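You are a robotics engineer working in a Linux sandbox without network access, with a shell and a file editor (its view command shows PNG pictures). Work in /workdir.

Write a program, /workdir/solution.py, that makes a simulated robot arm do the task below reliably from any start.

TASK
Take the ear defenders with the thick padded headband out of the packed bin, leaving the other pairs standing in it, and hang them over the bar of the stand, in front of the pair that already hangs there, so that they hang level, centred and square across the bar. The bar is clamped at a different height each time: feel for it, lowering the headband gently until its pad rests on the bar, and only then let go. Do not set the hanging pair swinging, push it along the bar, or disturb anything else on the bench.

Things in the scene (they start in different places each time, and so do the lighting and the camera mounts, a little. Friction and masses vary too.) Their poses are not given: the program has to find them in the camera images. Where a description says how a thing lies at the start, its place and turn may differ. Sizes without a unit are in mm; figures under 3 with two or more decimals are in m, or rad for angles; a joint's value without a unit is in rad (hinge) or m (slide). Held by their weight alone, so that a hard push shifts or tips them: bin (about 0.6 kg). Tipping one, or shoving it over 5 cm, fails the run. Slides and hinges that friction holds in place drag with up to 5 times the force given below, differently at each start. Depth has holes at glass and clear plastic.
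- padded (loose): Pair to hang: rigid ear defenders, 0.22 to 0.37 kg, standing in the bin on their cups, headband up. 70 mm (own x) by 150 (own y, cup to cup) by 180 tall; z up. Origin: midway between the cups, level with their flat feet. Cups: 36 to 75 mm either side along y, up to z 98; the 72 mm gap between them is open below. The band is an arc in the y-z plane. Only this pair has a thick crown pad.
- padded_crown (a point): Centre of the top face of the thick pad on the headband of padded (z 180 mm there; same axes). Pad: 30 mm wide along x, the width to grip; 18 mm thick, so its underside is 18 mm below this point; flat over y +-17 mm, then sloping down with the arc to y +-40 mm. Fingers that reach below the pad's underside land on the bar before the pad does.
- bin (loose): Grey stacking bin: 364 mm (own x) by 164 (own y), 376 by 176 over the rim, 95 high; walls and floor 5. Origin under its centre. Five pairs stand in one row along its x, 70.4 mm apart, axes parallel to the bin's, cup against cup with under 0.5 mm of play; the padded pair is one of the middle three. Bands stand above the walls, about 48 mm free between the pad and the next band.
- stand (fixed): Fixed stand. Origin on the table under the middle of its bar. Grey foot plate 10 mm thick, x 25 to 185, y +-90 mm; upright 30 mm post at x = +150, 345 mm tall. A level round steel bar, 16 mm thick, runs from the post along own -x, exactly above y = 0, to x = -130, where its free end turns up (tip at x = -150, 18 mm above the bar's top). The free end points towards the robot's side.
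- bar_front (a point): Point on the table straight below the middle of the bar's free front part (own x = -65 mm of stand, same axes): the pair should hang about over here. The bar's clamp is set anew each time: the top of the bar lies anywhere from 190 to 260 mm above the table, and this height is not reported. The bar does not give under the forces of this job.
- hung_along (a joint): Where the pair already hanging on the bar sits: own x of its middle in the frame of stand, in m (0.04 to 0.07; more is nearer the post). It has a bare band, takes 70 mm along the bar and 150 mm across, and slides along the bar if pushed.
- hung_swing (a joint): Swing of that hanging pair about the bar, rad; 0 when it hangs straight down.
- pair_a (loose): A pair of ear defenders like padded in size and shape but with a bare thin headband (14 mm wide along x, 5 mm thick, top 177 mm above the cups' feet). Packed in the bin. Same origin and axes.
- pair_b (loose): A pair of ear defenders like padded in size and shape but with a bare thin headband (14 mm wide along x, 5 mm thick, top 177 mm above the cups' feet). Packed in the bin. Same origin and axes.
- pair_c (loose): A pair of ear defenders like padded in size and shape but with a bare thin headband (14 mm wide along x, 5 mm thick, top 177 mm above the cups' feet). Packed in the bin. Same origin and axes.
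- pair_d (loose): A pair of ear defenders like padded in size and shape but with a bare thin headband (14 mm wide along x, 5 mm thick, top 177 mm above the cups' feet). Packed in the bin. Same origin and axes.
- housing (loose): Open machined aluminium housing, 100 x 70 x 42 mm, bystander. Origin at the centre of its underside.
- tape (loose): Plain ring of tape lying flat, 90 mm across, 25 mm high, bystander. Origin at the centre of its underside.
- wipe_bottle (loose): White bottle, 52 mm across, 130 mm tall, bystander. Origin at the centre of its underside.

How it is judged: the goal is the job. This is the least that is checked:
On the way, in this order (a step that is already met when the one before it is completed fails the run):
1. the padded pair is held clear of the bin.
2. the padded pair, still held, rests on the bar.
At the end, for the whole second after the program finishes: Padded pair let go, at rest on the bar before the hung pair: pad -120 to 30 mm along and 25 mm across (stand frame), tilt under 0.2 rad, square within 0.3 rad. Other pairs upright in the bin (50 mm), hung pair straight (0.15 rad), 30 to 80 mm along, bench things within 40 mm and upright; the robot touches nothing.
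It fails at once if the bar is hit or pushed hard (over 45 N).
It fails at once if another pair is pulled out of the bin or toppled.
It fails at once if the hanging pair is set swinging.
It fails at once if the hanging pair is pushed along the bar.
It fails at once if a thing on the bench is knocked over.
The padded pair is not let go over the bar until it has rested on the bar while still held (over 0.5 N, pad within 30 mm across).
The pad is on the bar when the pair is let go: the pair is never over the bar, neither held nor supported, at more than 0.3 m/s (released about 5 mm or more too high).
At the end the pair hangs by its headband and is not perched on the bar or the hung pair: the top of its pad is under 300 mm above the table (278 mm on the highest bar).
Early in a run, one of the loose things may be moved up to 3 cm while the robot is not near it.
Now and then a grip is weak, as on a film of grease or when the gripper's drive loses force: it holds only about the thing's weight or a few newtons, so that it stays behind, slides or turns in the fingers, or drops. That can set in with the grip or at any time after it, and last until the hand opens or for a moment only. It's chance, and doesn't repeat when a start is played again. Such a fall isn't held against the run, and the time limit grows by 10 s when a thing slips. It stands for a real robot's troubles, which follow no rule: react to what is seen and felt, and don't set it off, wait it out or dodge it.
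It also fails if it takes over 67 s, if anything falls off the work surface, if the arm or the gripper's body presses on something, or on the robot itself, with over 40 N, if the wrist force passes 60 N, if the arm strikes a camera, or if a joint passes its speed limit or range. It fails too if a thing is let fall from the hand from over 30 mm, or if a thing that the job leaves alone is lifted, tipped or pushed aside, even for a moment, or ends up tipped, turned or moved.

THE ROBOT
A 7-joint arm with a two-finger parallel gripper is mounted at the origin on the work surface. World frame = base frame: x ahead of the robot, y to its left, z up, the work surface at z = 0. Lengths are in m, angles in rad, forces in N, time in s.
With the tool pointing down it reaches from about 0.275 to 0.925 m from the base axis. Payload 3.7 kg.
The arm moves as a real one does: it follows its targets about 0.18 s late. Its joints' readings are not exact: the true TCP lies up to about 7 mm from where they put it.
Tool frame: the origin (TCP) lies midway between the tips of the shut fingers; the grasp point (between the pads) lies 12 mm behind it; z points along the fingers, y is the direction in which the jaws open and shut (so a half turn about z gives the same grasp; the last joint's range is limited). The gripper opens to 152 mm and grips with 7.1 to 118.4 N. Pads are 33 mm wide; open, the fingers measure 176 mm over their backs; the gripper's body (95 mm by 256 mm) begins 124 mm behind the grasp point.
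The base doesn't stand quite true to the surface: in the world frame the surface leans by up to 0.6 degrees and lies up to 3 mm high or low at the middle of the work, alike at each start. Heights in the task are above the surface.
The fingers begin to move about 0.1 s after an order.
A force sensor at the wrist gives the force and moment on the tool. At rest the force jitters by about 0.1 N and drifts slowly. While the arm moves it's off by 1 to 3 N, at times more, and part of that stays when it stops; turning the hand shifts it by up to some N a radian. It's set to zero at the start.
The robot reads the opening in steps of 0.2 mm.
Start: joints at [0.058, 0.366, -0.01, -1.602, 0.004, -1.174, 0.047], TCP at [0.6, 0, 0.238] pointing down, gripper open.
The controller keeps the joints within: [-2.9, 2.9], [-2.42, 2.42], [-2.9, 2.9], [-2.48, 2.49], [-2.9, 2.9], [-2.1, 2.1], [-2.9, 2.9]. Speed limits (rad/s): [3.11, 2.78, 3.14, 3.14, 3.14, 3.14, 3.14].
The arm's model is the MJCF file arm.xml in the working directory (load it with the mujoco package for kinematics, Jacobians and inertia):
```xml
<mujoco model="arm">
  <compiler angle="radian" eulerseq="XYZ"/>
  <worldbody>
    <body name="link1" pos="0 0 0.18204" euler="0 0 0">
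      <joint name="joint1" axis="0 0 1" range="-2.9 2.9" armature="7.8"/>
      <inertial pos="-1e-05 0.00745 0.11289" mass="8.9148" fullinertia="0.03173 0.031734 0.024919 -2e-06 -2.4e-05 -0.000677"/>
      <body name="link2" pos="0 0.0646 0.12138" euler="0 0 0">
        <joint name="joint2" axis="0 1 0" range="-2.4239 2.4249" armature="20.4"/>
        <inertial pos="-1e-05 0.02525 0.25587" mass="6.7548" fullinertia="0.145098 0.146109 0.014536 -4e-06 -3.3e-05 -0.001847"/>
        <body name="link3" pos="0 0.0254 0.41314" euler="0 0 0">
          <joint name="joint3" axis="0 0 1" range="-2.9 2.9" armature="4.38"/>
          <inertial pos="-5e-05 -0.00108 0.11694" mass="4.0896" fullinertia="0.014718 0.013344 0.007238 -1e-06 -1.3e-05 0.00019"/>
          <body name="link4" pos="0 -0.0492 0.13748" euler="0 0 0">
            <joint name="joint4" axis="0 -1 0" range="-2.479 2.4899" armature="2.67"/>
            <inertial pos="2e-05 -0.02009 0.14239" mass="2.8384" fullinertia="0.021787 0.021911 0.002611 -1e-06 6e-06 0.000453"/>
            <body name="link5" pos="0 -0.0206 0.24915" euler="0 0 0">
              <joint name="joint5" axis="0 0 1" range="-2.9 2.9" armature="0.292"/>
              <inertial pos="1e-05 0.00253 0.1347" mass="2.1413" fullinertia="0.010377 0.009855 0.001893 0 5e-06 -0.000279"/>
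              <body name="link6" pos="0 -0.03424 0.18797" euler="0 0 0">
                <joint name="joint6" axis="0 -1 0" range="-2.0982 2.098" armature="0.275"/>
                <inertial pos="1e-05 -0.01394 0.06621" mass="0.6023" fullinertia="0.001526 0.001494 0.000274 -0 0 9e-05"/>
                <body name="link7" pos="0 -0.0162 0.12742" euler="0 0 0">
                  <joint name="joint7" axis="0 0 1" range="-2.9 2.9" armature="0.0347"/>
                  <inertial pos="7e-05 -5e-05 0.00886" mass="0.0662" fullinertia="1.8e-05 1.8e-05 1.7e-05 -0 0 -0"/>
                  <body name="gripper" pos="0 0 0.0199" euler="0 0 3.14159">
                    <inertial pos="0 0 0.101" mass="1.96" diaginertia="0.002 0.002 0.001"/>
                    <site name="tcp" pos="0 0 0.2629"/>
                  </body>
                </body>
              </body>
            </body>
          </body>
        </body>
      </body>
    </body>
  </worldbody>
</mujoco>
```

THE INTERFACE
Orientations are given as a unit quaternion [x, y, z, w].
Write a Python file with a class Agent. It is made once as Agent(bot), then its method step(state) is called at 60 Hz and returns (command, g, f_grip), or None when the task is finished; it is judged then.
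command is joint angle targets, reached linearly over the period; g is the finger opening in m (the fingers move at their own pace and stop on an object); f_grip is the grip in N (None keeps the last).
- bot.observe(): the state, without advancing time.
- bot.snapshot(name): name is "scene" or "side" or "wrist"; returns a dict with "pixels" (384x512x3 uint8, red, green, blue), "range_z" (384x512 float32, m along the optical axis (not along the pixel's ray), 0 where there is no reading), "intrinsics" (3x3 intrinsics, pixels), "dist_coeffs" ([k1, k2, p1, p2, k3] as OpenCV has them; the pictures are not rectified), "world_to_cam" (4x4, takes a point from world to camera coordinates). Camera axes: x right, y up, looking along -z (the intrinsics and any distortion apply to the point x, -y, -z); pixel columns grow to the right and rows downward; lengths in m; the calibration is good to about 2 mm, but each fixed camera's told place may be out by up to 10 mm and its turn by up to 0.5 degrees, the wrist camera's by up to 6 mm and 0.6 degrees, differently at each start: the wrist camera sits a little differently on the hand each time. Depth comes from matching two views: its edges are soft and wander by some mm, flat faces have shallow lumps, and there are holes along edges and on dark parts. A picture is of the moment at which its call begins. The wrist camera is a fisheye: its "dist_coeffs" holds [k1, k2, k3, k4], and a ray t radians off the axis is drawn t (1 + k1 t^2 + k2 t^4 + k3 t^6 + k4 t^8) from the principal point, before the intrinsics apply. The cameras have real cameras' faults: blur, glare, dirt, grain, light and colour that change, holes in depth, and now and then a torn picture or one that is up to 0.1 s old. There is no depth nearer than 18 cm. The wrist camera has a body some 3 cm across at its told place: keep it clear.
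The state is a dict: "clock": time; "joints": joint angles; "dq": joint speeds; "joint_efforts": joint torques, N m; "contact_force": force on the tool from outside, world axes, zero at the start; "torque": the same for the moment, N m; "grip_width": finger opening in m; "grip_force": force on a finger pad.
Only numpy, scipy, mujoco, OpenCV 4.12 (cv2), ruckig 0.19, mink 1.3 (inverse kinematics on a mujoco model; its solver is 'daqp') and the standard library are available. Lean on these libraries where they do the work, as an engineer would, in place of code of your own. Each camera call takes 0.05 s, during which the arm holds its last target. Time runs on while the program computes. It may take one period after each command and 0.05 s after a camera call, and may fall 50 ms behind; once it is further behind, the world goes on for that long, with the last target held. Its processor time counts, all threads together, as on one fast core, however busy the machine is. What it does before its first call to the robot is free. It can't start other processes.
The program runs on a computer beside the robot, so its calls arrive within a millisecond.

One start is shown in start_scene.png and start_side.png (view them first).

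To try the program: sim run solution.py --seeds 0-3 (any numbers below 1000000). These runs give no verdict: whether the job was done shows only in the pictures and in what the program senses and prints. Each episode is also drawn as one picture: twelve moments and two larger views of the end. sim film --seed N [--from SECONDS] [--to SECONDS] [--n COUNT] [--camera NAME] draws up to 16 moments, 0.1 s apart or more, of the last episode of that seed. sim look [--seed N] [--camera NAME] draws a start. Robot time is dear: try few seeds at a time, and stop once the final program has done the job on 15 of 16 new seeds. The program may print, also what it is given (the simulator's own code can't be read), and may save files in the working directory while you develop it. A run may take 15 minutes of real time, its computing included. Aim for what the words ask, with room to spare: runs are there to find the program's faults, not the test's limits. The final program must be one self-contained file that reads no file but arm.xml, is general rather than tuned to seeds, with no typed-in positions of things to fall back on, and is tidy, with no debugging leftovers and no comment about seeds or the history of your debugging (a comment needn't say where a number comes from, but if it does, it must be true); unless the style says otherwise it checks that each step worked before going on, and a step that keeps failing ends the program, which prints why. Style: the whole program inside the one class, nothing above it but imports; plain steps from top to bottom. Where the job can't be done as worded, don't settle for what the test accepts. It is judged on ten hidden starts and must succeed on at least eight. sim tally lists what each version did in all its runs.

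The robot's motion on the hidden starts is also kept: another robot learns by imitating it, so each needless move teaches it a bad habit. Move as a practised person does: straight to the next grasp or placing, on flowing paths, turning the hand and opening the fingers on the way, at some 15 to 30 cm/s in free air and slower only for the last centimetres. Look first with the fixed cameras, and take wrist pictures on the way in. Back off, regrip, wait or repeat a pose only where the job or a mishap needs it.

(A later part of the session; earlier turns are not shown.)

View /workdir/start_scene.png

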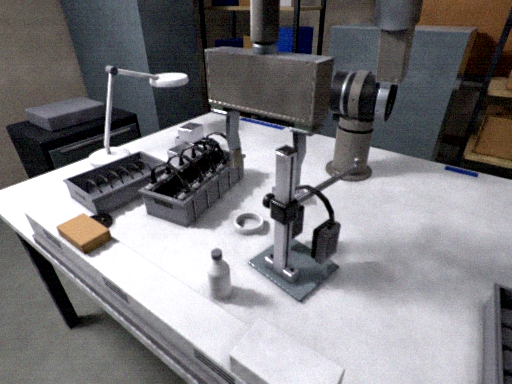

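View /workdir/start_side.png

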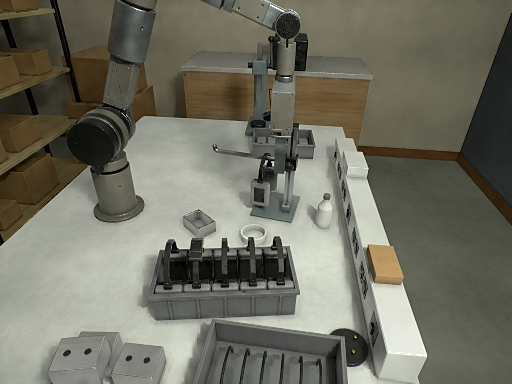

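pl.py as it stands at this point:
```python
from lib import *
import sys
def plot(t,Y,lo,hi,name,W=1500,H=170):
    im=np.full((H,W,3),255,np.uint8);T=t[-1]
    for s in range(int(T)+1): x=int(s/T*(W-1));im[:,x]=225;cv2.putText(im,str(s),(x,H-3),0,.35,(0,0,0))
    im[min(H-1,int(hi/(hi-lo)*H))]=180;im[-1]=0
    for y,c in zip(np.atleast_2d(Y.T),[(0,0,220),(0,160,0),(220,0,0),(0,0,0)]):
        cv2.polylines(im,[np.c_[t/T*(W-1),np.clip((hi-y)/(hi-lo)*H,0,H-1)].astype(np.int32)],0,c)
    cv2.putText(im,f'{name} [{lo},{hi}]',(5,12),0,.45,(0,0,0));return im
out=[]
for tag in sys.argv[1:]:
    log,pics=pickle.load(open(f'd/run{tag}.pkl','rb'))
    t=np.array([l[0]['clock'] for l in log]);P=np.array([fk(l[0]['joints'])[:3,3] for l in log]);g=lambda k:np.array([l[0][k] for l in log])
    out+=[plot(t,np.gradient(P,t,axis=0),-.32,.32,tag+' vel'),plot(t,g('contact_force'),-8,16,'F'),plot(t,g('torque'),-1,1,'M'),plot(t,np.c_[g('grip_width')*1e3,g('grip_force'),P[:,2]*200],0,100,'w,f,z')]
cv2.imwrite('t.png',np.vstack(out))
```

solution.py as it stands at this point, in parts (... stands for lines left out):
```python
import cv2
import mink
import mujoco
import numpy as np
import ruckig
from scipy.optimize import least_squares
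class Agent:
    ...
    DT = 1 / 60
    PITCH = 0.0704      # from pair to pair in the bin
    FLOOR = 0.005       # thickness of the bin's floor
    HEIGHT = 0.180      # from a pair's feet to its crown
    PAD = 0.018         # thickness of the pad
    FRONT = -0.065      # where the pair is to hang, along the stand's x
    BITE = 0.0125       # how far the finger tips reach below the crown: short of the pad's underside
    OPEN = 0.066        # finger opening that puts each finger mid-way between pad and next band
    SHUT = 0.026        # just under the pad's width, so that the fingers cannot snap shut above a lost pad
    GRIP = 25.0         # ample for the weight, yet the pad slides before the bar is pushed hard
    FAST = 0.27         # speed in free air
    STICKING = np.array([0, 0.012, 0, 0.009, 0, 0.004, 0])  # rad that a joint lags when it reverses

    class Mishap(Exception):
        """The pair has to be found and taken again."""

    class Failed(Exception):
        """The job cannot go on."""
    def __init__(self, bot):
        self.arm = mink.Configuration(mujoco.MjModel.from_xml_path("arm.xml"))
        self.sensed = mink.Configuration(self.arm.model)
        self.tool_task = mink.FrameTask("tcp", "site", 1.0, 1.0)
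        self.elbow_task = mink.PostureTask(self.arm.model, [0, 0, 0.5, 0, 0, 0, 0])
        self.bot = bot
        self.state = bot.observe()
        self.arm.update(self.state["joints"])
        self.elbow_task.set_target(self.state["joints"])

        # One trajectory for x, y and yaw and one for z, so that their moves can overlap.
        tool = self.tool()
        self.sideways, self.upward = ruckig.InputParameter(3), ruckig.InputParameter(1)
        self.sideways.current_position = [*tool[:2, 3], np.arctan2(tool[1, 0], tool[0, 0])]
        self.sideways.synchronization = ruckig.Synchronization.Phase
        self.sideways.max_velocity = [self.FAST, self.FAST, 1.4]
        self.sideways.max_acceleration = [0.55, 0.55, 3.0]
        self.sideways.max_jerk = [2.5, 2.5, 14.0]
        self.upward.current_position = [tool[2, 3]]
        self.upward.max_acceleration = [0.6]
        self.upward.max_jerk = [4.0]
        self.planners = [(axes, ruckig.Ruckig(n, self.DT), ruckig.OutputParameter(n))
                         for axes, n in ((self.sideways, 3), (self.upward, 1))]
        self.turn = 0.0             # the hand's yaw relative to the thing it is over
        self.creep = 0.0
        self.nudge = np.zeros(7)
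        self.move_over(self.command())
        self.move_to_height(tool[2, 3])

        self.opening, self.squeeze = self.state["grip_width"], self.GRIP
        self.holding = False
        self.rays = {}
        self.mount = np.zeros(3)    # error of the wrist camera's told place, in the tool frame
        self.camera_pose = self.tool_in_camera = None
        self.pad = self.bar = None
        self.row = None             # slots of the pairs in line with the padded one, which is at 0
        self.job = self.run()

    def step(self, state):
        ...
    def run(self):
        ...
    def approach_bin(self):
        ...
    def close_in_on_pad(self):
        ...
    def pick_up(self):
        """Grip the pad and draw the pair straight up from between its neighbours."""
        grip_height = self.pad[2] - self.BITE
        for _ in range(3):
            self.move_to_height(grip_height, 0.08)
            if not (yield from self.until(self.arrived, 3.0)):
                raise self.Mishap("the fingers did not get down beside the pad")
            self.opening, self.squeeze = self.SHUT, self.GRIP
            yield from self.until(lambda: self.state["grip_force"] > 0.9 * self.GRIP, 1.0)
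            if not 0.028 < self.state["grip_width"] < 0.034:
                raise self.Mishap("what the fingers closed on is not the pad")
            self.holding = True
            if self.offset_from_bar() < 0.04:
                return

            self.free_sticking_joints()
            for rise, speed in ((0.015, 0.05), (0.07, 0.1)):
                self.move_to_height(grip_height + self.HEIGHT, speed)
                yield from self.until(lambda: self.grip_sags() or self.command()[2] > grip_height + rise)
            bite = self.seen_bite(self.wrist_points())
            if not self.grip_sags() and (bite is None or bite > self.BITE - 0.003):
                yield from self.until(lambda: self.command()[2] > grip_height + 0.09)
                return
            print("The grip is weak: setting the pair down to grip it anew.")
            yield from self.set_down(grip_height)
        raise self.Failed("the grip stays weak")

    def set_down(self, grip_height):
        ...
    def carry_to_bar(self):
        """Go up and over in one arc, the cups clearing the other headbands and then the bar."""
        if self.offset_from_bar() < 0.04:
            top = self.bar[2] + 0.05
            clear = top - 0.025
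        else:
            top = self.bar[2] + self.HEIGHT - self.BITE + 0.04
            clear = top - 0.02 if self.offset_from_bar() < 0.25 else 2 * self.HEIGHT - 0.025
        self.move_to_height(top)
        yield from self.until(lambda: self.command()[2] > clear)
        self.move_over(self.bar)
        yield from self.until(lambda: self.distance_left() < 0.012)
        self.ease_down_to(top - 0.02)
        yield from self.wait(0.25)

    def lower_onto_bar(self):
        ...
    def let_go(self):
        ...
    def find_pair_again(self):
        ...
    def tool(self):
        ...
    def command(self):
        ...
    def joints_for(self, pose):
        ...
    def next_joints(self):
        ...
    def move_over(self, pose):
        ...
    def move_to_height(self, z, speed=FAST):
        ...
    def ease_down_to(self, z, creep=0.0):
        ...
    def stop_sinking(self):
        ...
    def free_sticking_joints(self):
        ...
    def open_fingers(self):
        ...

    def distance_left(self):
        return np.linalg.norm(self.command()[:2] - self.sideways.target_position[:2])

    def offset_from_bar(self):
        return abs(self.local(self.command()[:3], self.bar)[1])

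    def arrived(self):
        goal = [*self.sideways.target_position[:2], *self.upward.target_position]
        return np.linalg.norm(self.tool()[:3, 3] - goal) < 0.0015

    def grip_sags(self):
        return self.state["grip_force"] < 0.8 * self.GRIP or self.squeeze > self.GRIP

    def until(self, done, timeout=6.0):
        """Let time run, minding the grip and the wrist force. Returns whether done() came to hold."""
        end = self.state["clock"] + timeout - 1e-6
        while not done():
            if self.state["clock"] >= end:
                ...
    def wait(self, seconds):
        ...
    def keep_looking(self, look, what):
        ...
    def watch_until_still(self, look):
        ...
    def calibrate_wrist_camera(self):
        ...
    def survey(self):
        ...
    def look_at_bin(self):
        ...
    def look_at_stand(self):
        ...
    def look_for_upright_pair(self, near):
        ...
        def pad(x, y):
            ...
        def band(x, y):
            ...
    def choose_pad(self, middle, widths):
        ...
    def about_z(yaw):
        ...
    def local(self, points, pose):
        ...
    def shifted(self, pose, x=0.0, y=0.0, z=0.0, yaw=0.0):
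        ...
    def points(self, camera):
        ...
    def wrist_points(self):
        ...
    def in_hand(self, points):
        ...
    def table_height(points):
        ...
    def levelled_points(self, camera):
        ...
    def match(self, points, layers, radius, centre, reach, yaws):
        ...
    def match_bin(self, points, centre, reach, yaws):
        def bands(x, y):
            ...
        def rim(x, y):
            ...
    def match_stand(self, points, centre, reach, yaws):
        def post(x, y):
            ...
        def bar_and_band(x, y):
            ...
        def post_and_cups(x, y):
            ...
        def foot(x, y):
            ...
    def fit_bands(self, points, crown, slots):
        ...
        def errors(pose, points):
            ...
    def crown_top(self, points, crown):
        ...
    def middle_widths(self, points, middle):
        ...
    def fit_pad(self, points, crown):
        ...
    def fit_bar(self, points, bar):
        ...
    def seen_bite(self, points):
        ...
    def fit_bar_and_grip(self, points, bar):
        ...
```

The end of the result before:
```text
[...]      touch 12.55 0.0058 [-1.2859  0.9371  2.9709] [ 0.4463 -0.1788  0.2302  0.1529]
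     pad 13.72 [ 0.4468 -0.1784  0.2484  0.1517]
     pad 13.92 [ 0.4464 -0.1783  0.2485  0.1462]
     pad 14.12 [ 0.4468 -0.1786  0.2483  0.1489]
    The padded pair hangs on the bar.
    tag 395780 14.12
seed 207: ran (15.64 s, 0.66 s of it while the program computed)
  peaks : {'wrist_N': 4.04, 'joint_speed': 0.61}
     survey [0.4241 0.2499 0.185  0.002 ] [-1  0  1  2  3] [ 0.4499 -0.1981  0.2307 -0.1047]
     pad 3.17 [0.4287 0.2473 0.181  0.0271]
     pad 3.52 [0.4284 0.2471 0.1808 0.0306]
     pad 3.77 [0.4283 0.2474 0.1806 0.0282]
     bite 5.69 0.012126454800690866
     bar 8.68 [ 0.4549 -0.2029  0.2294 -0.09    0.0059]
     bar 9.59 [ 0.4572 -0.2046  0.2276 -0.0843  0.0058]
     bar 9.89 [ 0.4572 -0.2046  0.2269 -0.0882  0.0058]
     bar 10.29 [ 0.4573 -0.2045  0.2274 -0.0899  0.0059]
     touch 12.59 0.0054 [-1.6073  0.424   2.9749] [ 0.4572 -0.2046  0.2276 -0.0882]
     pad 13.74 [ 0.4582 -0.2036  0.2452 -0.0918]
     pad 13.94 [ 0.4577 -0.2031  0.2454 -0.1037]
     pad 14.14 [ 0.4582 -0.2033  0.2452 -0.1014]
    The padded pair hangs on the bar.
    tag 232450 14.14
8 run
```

```bash
cd /workdir; python pl.py 655315 578242; ls pics | grep _20[0-7]; sim tally | tail -3
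```

View /workdir/t.png

```text
film_104_200.png
film_104_201.png
film_104_202.png
film_104_203.png
film_104_204.png
film_104_205.png
film_104_206.png
film_104_207.png
version 10, dev.py: 1 runs, on seeds 32; peak wrist force 5 N, highest fall 0 mm, largest shift of a thing to be left alone 1 mm
version 11, dev.py: 8 runs, on seeds 200-207; peak wrist force 5 N, highest fall 0 mm, largest shift of a thing to be left alone 2 mm
The program as it stands hasn't run.
```

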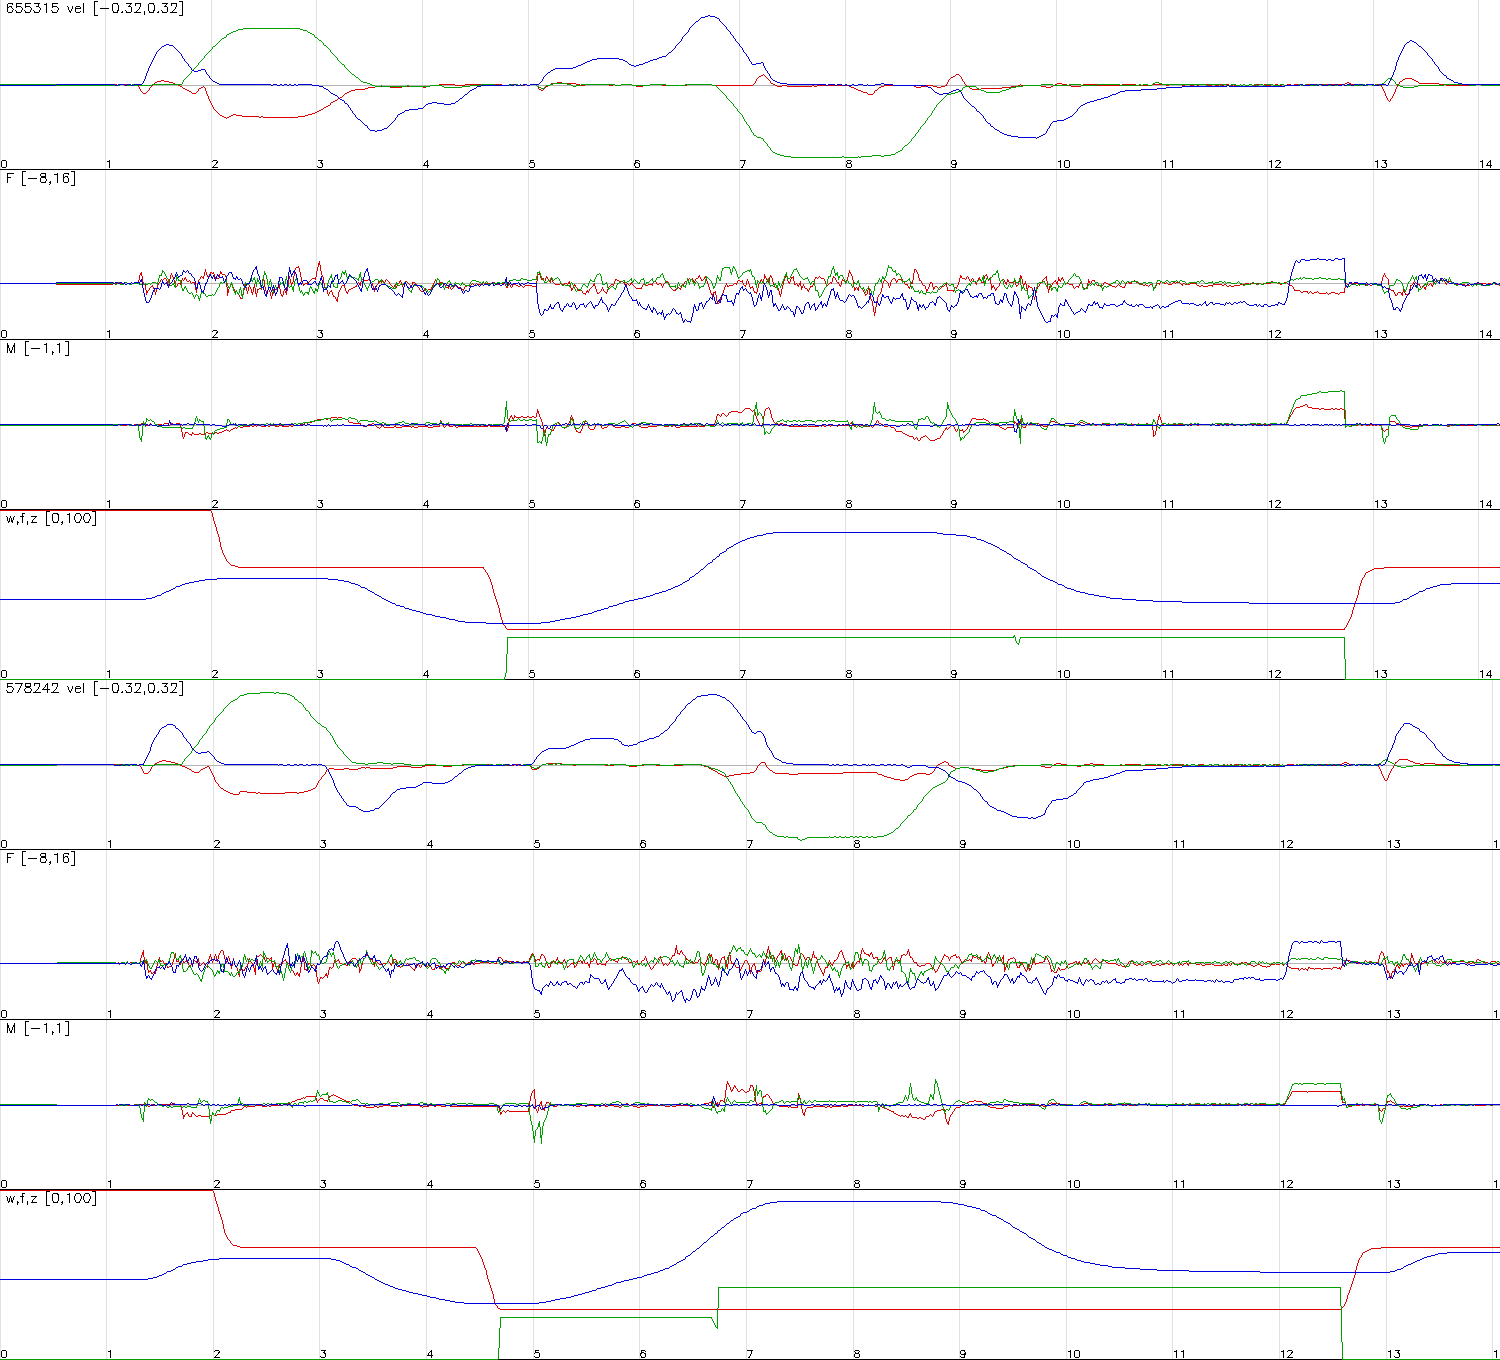

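```bash
cd /workdir; python - <<'E'
s=open('solution.py').read()
def rep(a,b):
    global s
    assert s.count(a)==1,a
    s=s.replace(a,b)
rep("GRIP = 25.0         # ample for the weight, yet the pad slides before the bar is pushed hard","GRIP = 40.0")
rep("    STICKING = np.array([0, 0.012, 0, 0.009, 0, 0.004, 0])  # rad that a joint lags when it reverses","    STICKING = np.array([0, 0.012, 0, 0.009, 0, 0.004, 0])  # rad of push to get a joint over its friction")
rep("> 0.9 * self.GRIP, 1.0)","> 0.97 * self.GRIP, 1.0)")
rep('''    def grip_sags(self):
        return self.state["grip_force"] < 0.8 * self.GRIP''','''    def grip_sags(self):
        """Whether the grip force is low, or has been since the fingers closed."""
        return self.state["grip_force"] < 0.93 * self.GRIP''')
rep('''        """Grip the pad and draw the pair straight up from between its neighbours."""''','''        """Grip the pad and draw the pair straight up, checking the grip while it can still be put back."""''')
rep('''            if self.offset_from_bar() < 0.04:
                return
''','''            if self.over_bar():
                return
''')
rep('''        if self.offset_from_bar() < 0.04:
            top''','''        if self.over_bar():
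            top''')
rep('''            clear = top - 0.02 if self.offset_from_bar() < 0.25 else 2 * self.HEIGHT - 0.025
''','''            room_to_climb = self.offset_from_bar() > 0.25
            clear = 2 * self.HEIGHT - 0.025 if room_to_climb else top - 0.02
''')
rep('''    def arrived(self):''','''    def over_bar(self):
        return self.offset_from_bar() < 0.04

    def arrived(self):''')
rep('''        self.turn = 0.0             # the hand's yaw relative to the thing it is over
        self.creep = 0.0
        self.nudge = np.zeros(7)
''','''        self.turn = 0.0             # the hand's yaw relative to the thing it is over
        self.creep = 0.0            # least sinking speed, see ease_down_to
        self.nudge = np.zeros(7)    # see free_sticking_joints
''')
rep('''        self.rays = {}
''','''        self.rays = {}              # each camera's pixel rays
''')
open('solution.py','w').write(s)
E
awk 'length>120' solution.py; sim run solution.py --seeds 300-307 | grep -v -E "printed" | sed 's/(forces.*limit)//'
```

```text
seed 300: ran (15.61 s, 0.79 s of it while the program computed)
  peaks : {'wrist_N': 4.93, 'joint_speed': 0.57}
    The padded pair hangs on the bar.
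seed 301: ran (14.84 s, 0.88 s of it while the program computed)
  peaks : {'wrist_N': 4.71, 'joint_speed': 0.5}
    The padded pair hangs on the bar.
seed 302: ran (15.79 s, 0.94 s of it while the program computed)
  peaks : {'wrist_N': 4.55, 'joint_speed': 0.59}
    The padded pair hangs on the bar.
seed 303: ran (15.28 s, 0.92 s of it while the program computed)
  peaks : {'wrist_N': 4.23, 'joint_speed': 0.53}
    The padded pair hangs on the bar.
seed 304: ran (14.97 s, 1.0 s of it while the program computed)
  peaks : {'wrist_N': 4.37, 'joint_speed': 0.54}
    The padded pair hangs on the bar.
seed 305: ran (15.59 s, 0.91 s of it while the program computed)
  peaks : {'wrist_N': 4.92, 'joint_speed': 0.56}
    The padded pair hangs on the bar.
seed 306: ran (18.83 s, 0.85 s of it while the program computed)
  peaks : {'wrist_N': 3.85, 'joint_speed': 0.5}
    The grip is weak: setting the pair down to grip it anew.
    Trying again: the pair has slipped out of the fingers
    The padded pair hangs on the bar.
seed 307: ran (17.78 s, 0.55 s of it while the program computed)
  peaks : {'wrist_N': 4.87, 'joint_speed': 0.59}
    The grip is weak: setting the pair down to grip it anew.
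    The padded pair hangs on the bar.
seed 300 drawn, picture: /workdir/pics/film_112_300.png
seed 301 drawn, picture: /workdir/pics/film_112_301.png
seed 302 drawn, picture: /workdir/pics/film_112_302.png
seed 303 drawn, picture: /workdir/pics/film_112_303.png
seed 304 drawn, picture: /workdir/pics/film_112_304.png
seed 305 drawn, picture: /workdir/pics/film_112_305.png
seed 306 drawn, picture: /workdir/pics/film_112_306.png
seed 307 drawn, picture: /workdir/pics/film_112_307.png
8 run
```

```bash
cd /workdir; sim run solution.py --seeds 308-315 | grep -v -E "printed|drawn" | sed 's/(forces.*limit)//'; sim tally | tail -2; python - <<'E'
import cv2,glob,numpy as np
r=[]
for s in range(300,316):
    im=cv2.imread(glob.glob(f'pics/film_*_{s}.png')[0]);a=im[450:675,900:1200];b=im[760:1060,750:1050]
    c=np.hstack([cv2.resize(a[20:220,50:290],(264,220)),cv2.resize(b,(220,220))]);cv2.putText(c,str(s),(4,16),0,.6,(0,255,255),2);r.append(c)
cv2.imwrite('t.png',np.vstack([np.hstack(r[i:i+4]) for i in range(0,16,4)]))
E
```

View /workdir/t.png

```text
seed 308: ran (15.21 s, 0.78 s of it while the program computed)
  peaks : {'wrist_N': 4.24, 'joint_speed': 0.57}
    The padded pair hangs on the bar.
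seed 309: ran (14.84 s, 0.76 s of it while the program computed)
  peaks : {'wrist_N': 4.86, 'joint_speed': 0.51}
    The padded pair hangs on the bar.
seed 310: ran (15.18 s, 0.75 s of it while the program computed)
  peaks : {'wrist_N': 4.96, 'joint_speed': 0.56}
    The padded pair hangs on the bar.
seed 311: ran (15.36 s, 0.78 s of it while the program computed)
  peaks : {'wrist_N': 4.82, 'joint_speed': 0.59}
    The padded pair hangs on the bar.
seed 312: ran (15.45 s, 0.7 s of it while the program computed)
  peaks : {'wrist_N': 4.84, 'joint_speed': 0.55}
    The padded pair hangs on the bar.
seed 313: ran (14.93 s, 0.68 s of it while the program computed)
  peaks : {'wrist_N': 4.94, 'joint_speed': 0.56}
    The padded pair hangs on the bar.
seed 314: ran (15.57 s, 0.7 s of it while the program computed)
  peaks : {'wrist_N': 4.72, 'joint_speed': 0.58}
    The padded pair hangs on the bar.
seed 315: ran (15.47 s, 0.68 s of it while the program computed)
  peaks : {'wrist_N': 3.74, 'joint_speed': 0.57}
    The padded pair hangs on the bar.
8 run
version 11, dev.py: 8 runs, on seeds 200-207; peak wrist force 5 N, highest fall 0 mm, largest shift of a thing to be left alone 2 mm
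version 12, solution.py as it stands: 16 runs, on seeds 300-315; peak wrist force 5 N, highest fall 32 mm, largest shift of a thing to be left alone 2 mm
```

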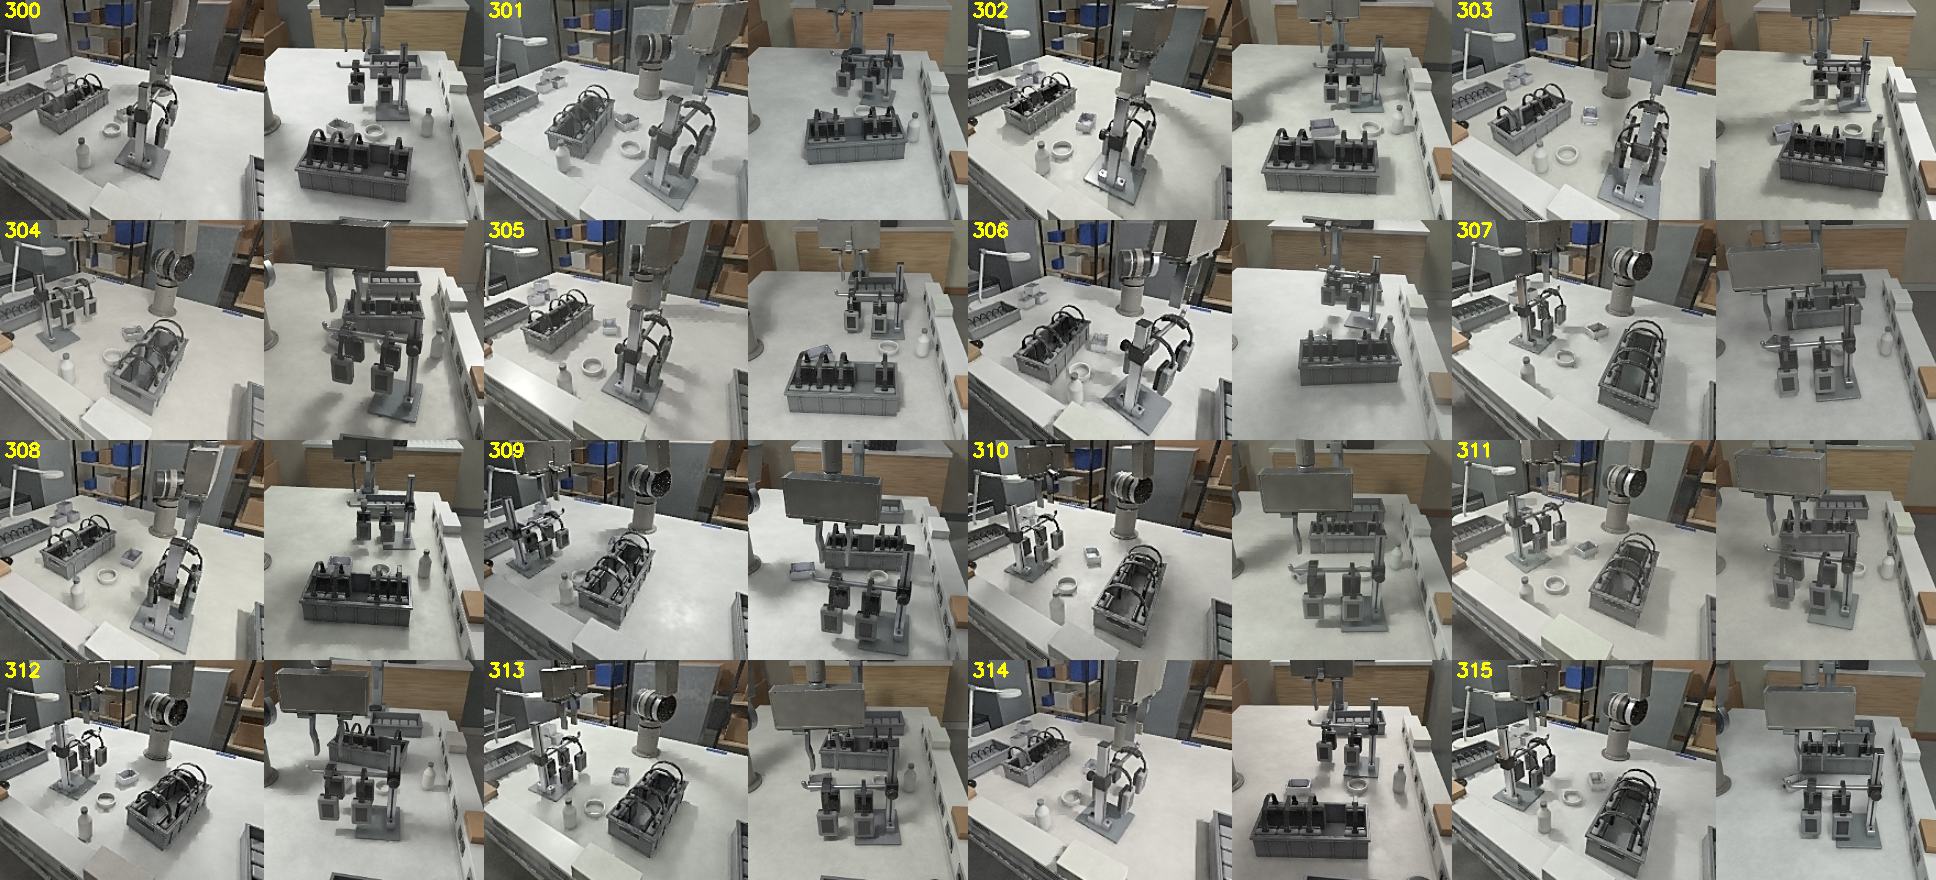

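```bash
cd /workdir; sim film --seed 306 --from 4.5 --to 6.7 --n 12 --camera side; sim film --seed 307 --from 4.6 --to 8.4 --n 12 --camera scene; ls -t pics | head -2; python - <<'E'
import cv2,glob,numpy as np
out=[]
for s,(y0,y1,x0,x1) in ((306,(50,170,130,230)),(307,(40,190,170,295))):
    im=cv2.imread(glob.glob(f'pics/part*{s}*.png')[0])
    t=[cv2.resize(im[r*225:(r+1)*225,c*300:(c+1)*300][y0:y1,x0:x1],(300,360),interpolation=cv2.INTER_CUBIC) for r in range(3) for c in range(4)]
    out+=[np.hstack(t[:6]),np.hstack(t[6:])]
cv2.imwrite('t.png',np.vstack(out))
E
```

View /workdir/t.png

```text
picture: /workdir/pics/part_1_306.png
picture: /workdir/pics/part_2_307.png
part_2_307.png
part_1_306.png
```

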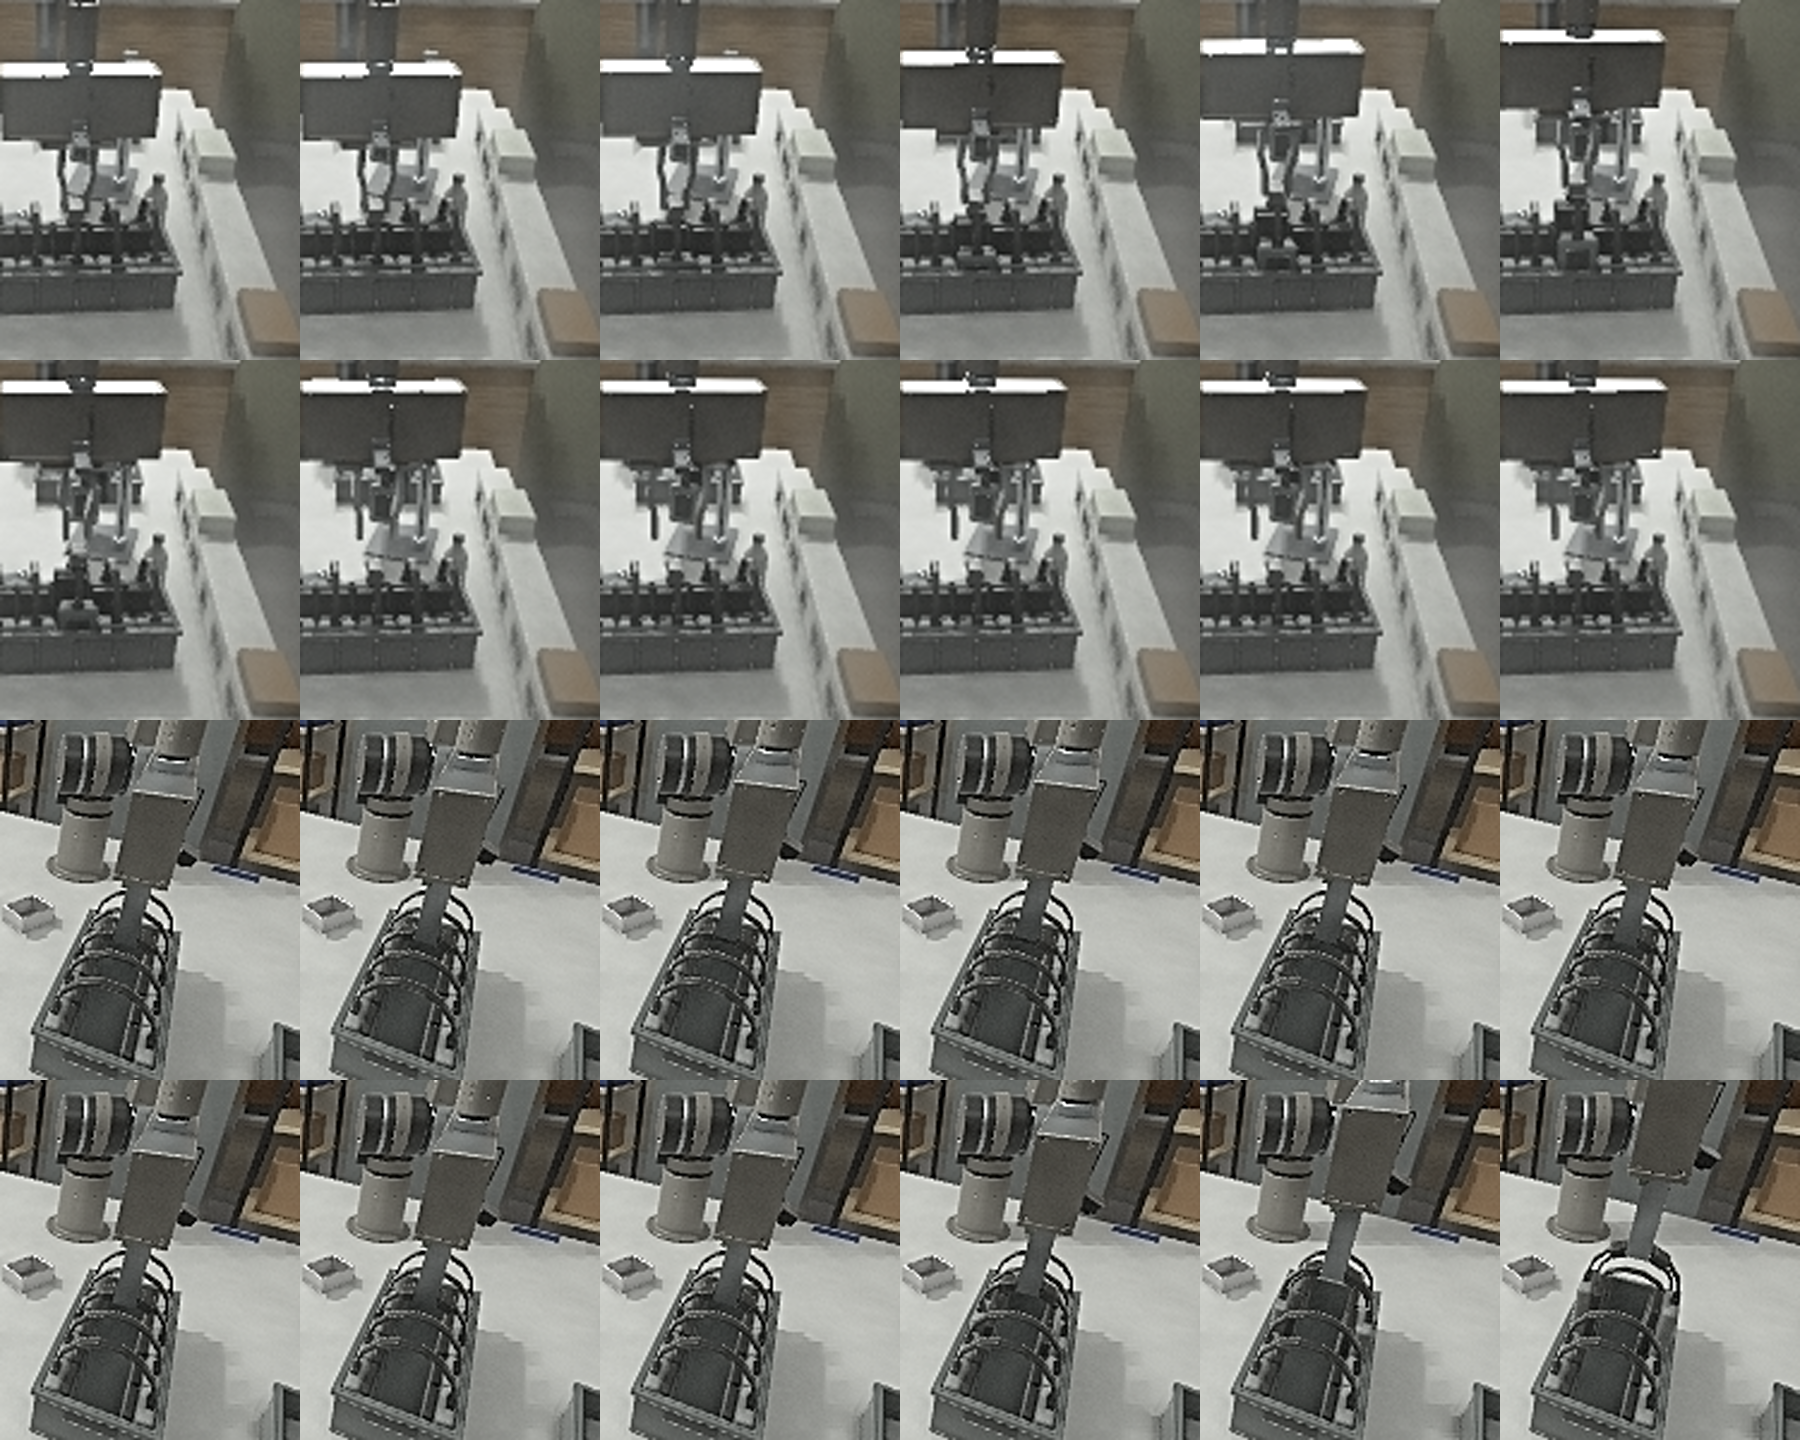

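```bash
cd /workdir; rm -rf d lock plan.json old.py t.png u.png all?.png dep.png __pycache__; mkdir -p dev_tools; mv cap.py coarse.py dev.py drop.py ends.py jt.py lib.py lift.py off.py off2.py pl.py survey.py swing.py v.py dev_tools/; grep -n -i -E "print|dbg|seed|open\(" solution.py; wc -l solution.py; sim tally | tail -1
```

```text
81:            print("Stopped:", reason)
98:                print("The padded pair hangs on the bar.")
101:                print("Trying again:", reason)
158:            print("The grip is weak: setting the pair down to grip it anew.")
662 solution.py
version 12, solution.py as it stands: 16 runs, on seeds 300-315; peak wrist force 5 N, highest fall 32 mm, largest shift of a thing to be left alone 2 mm
```

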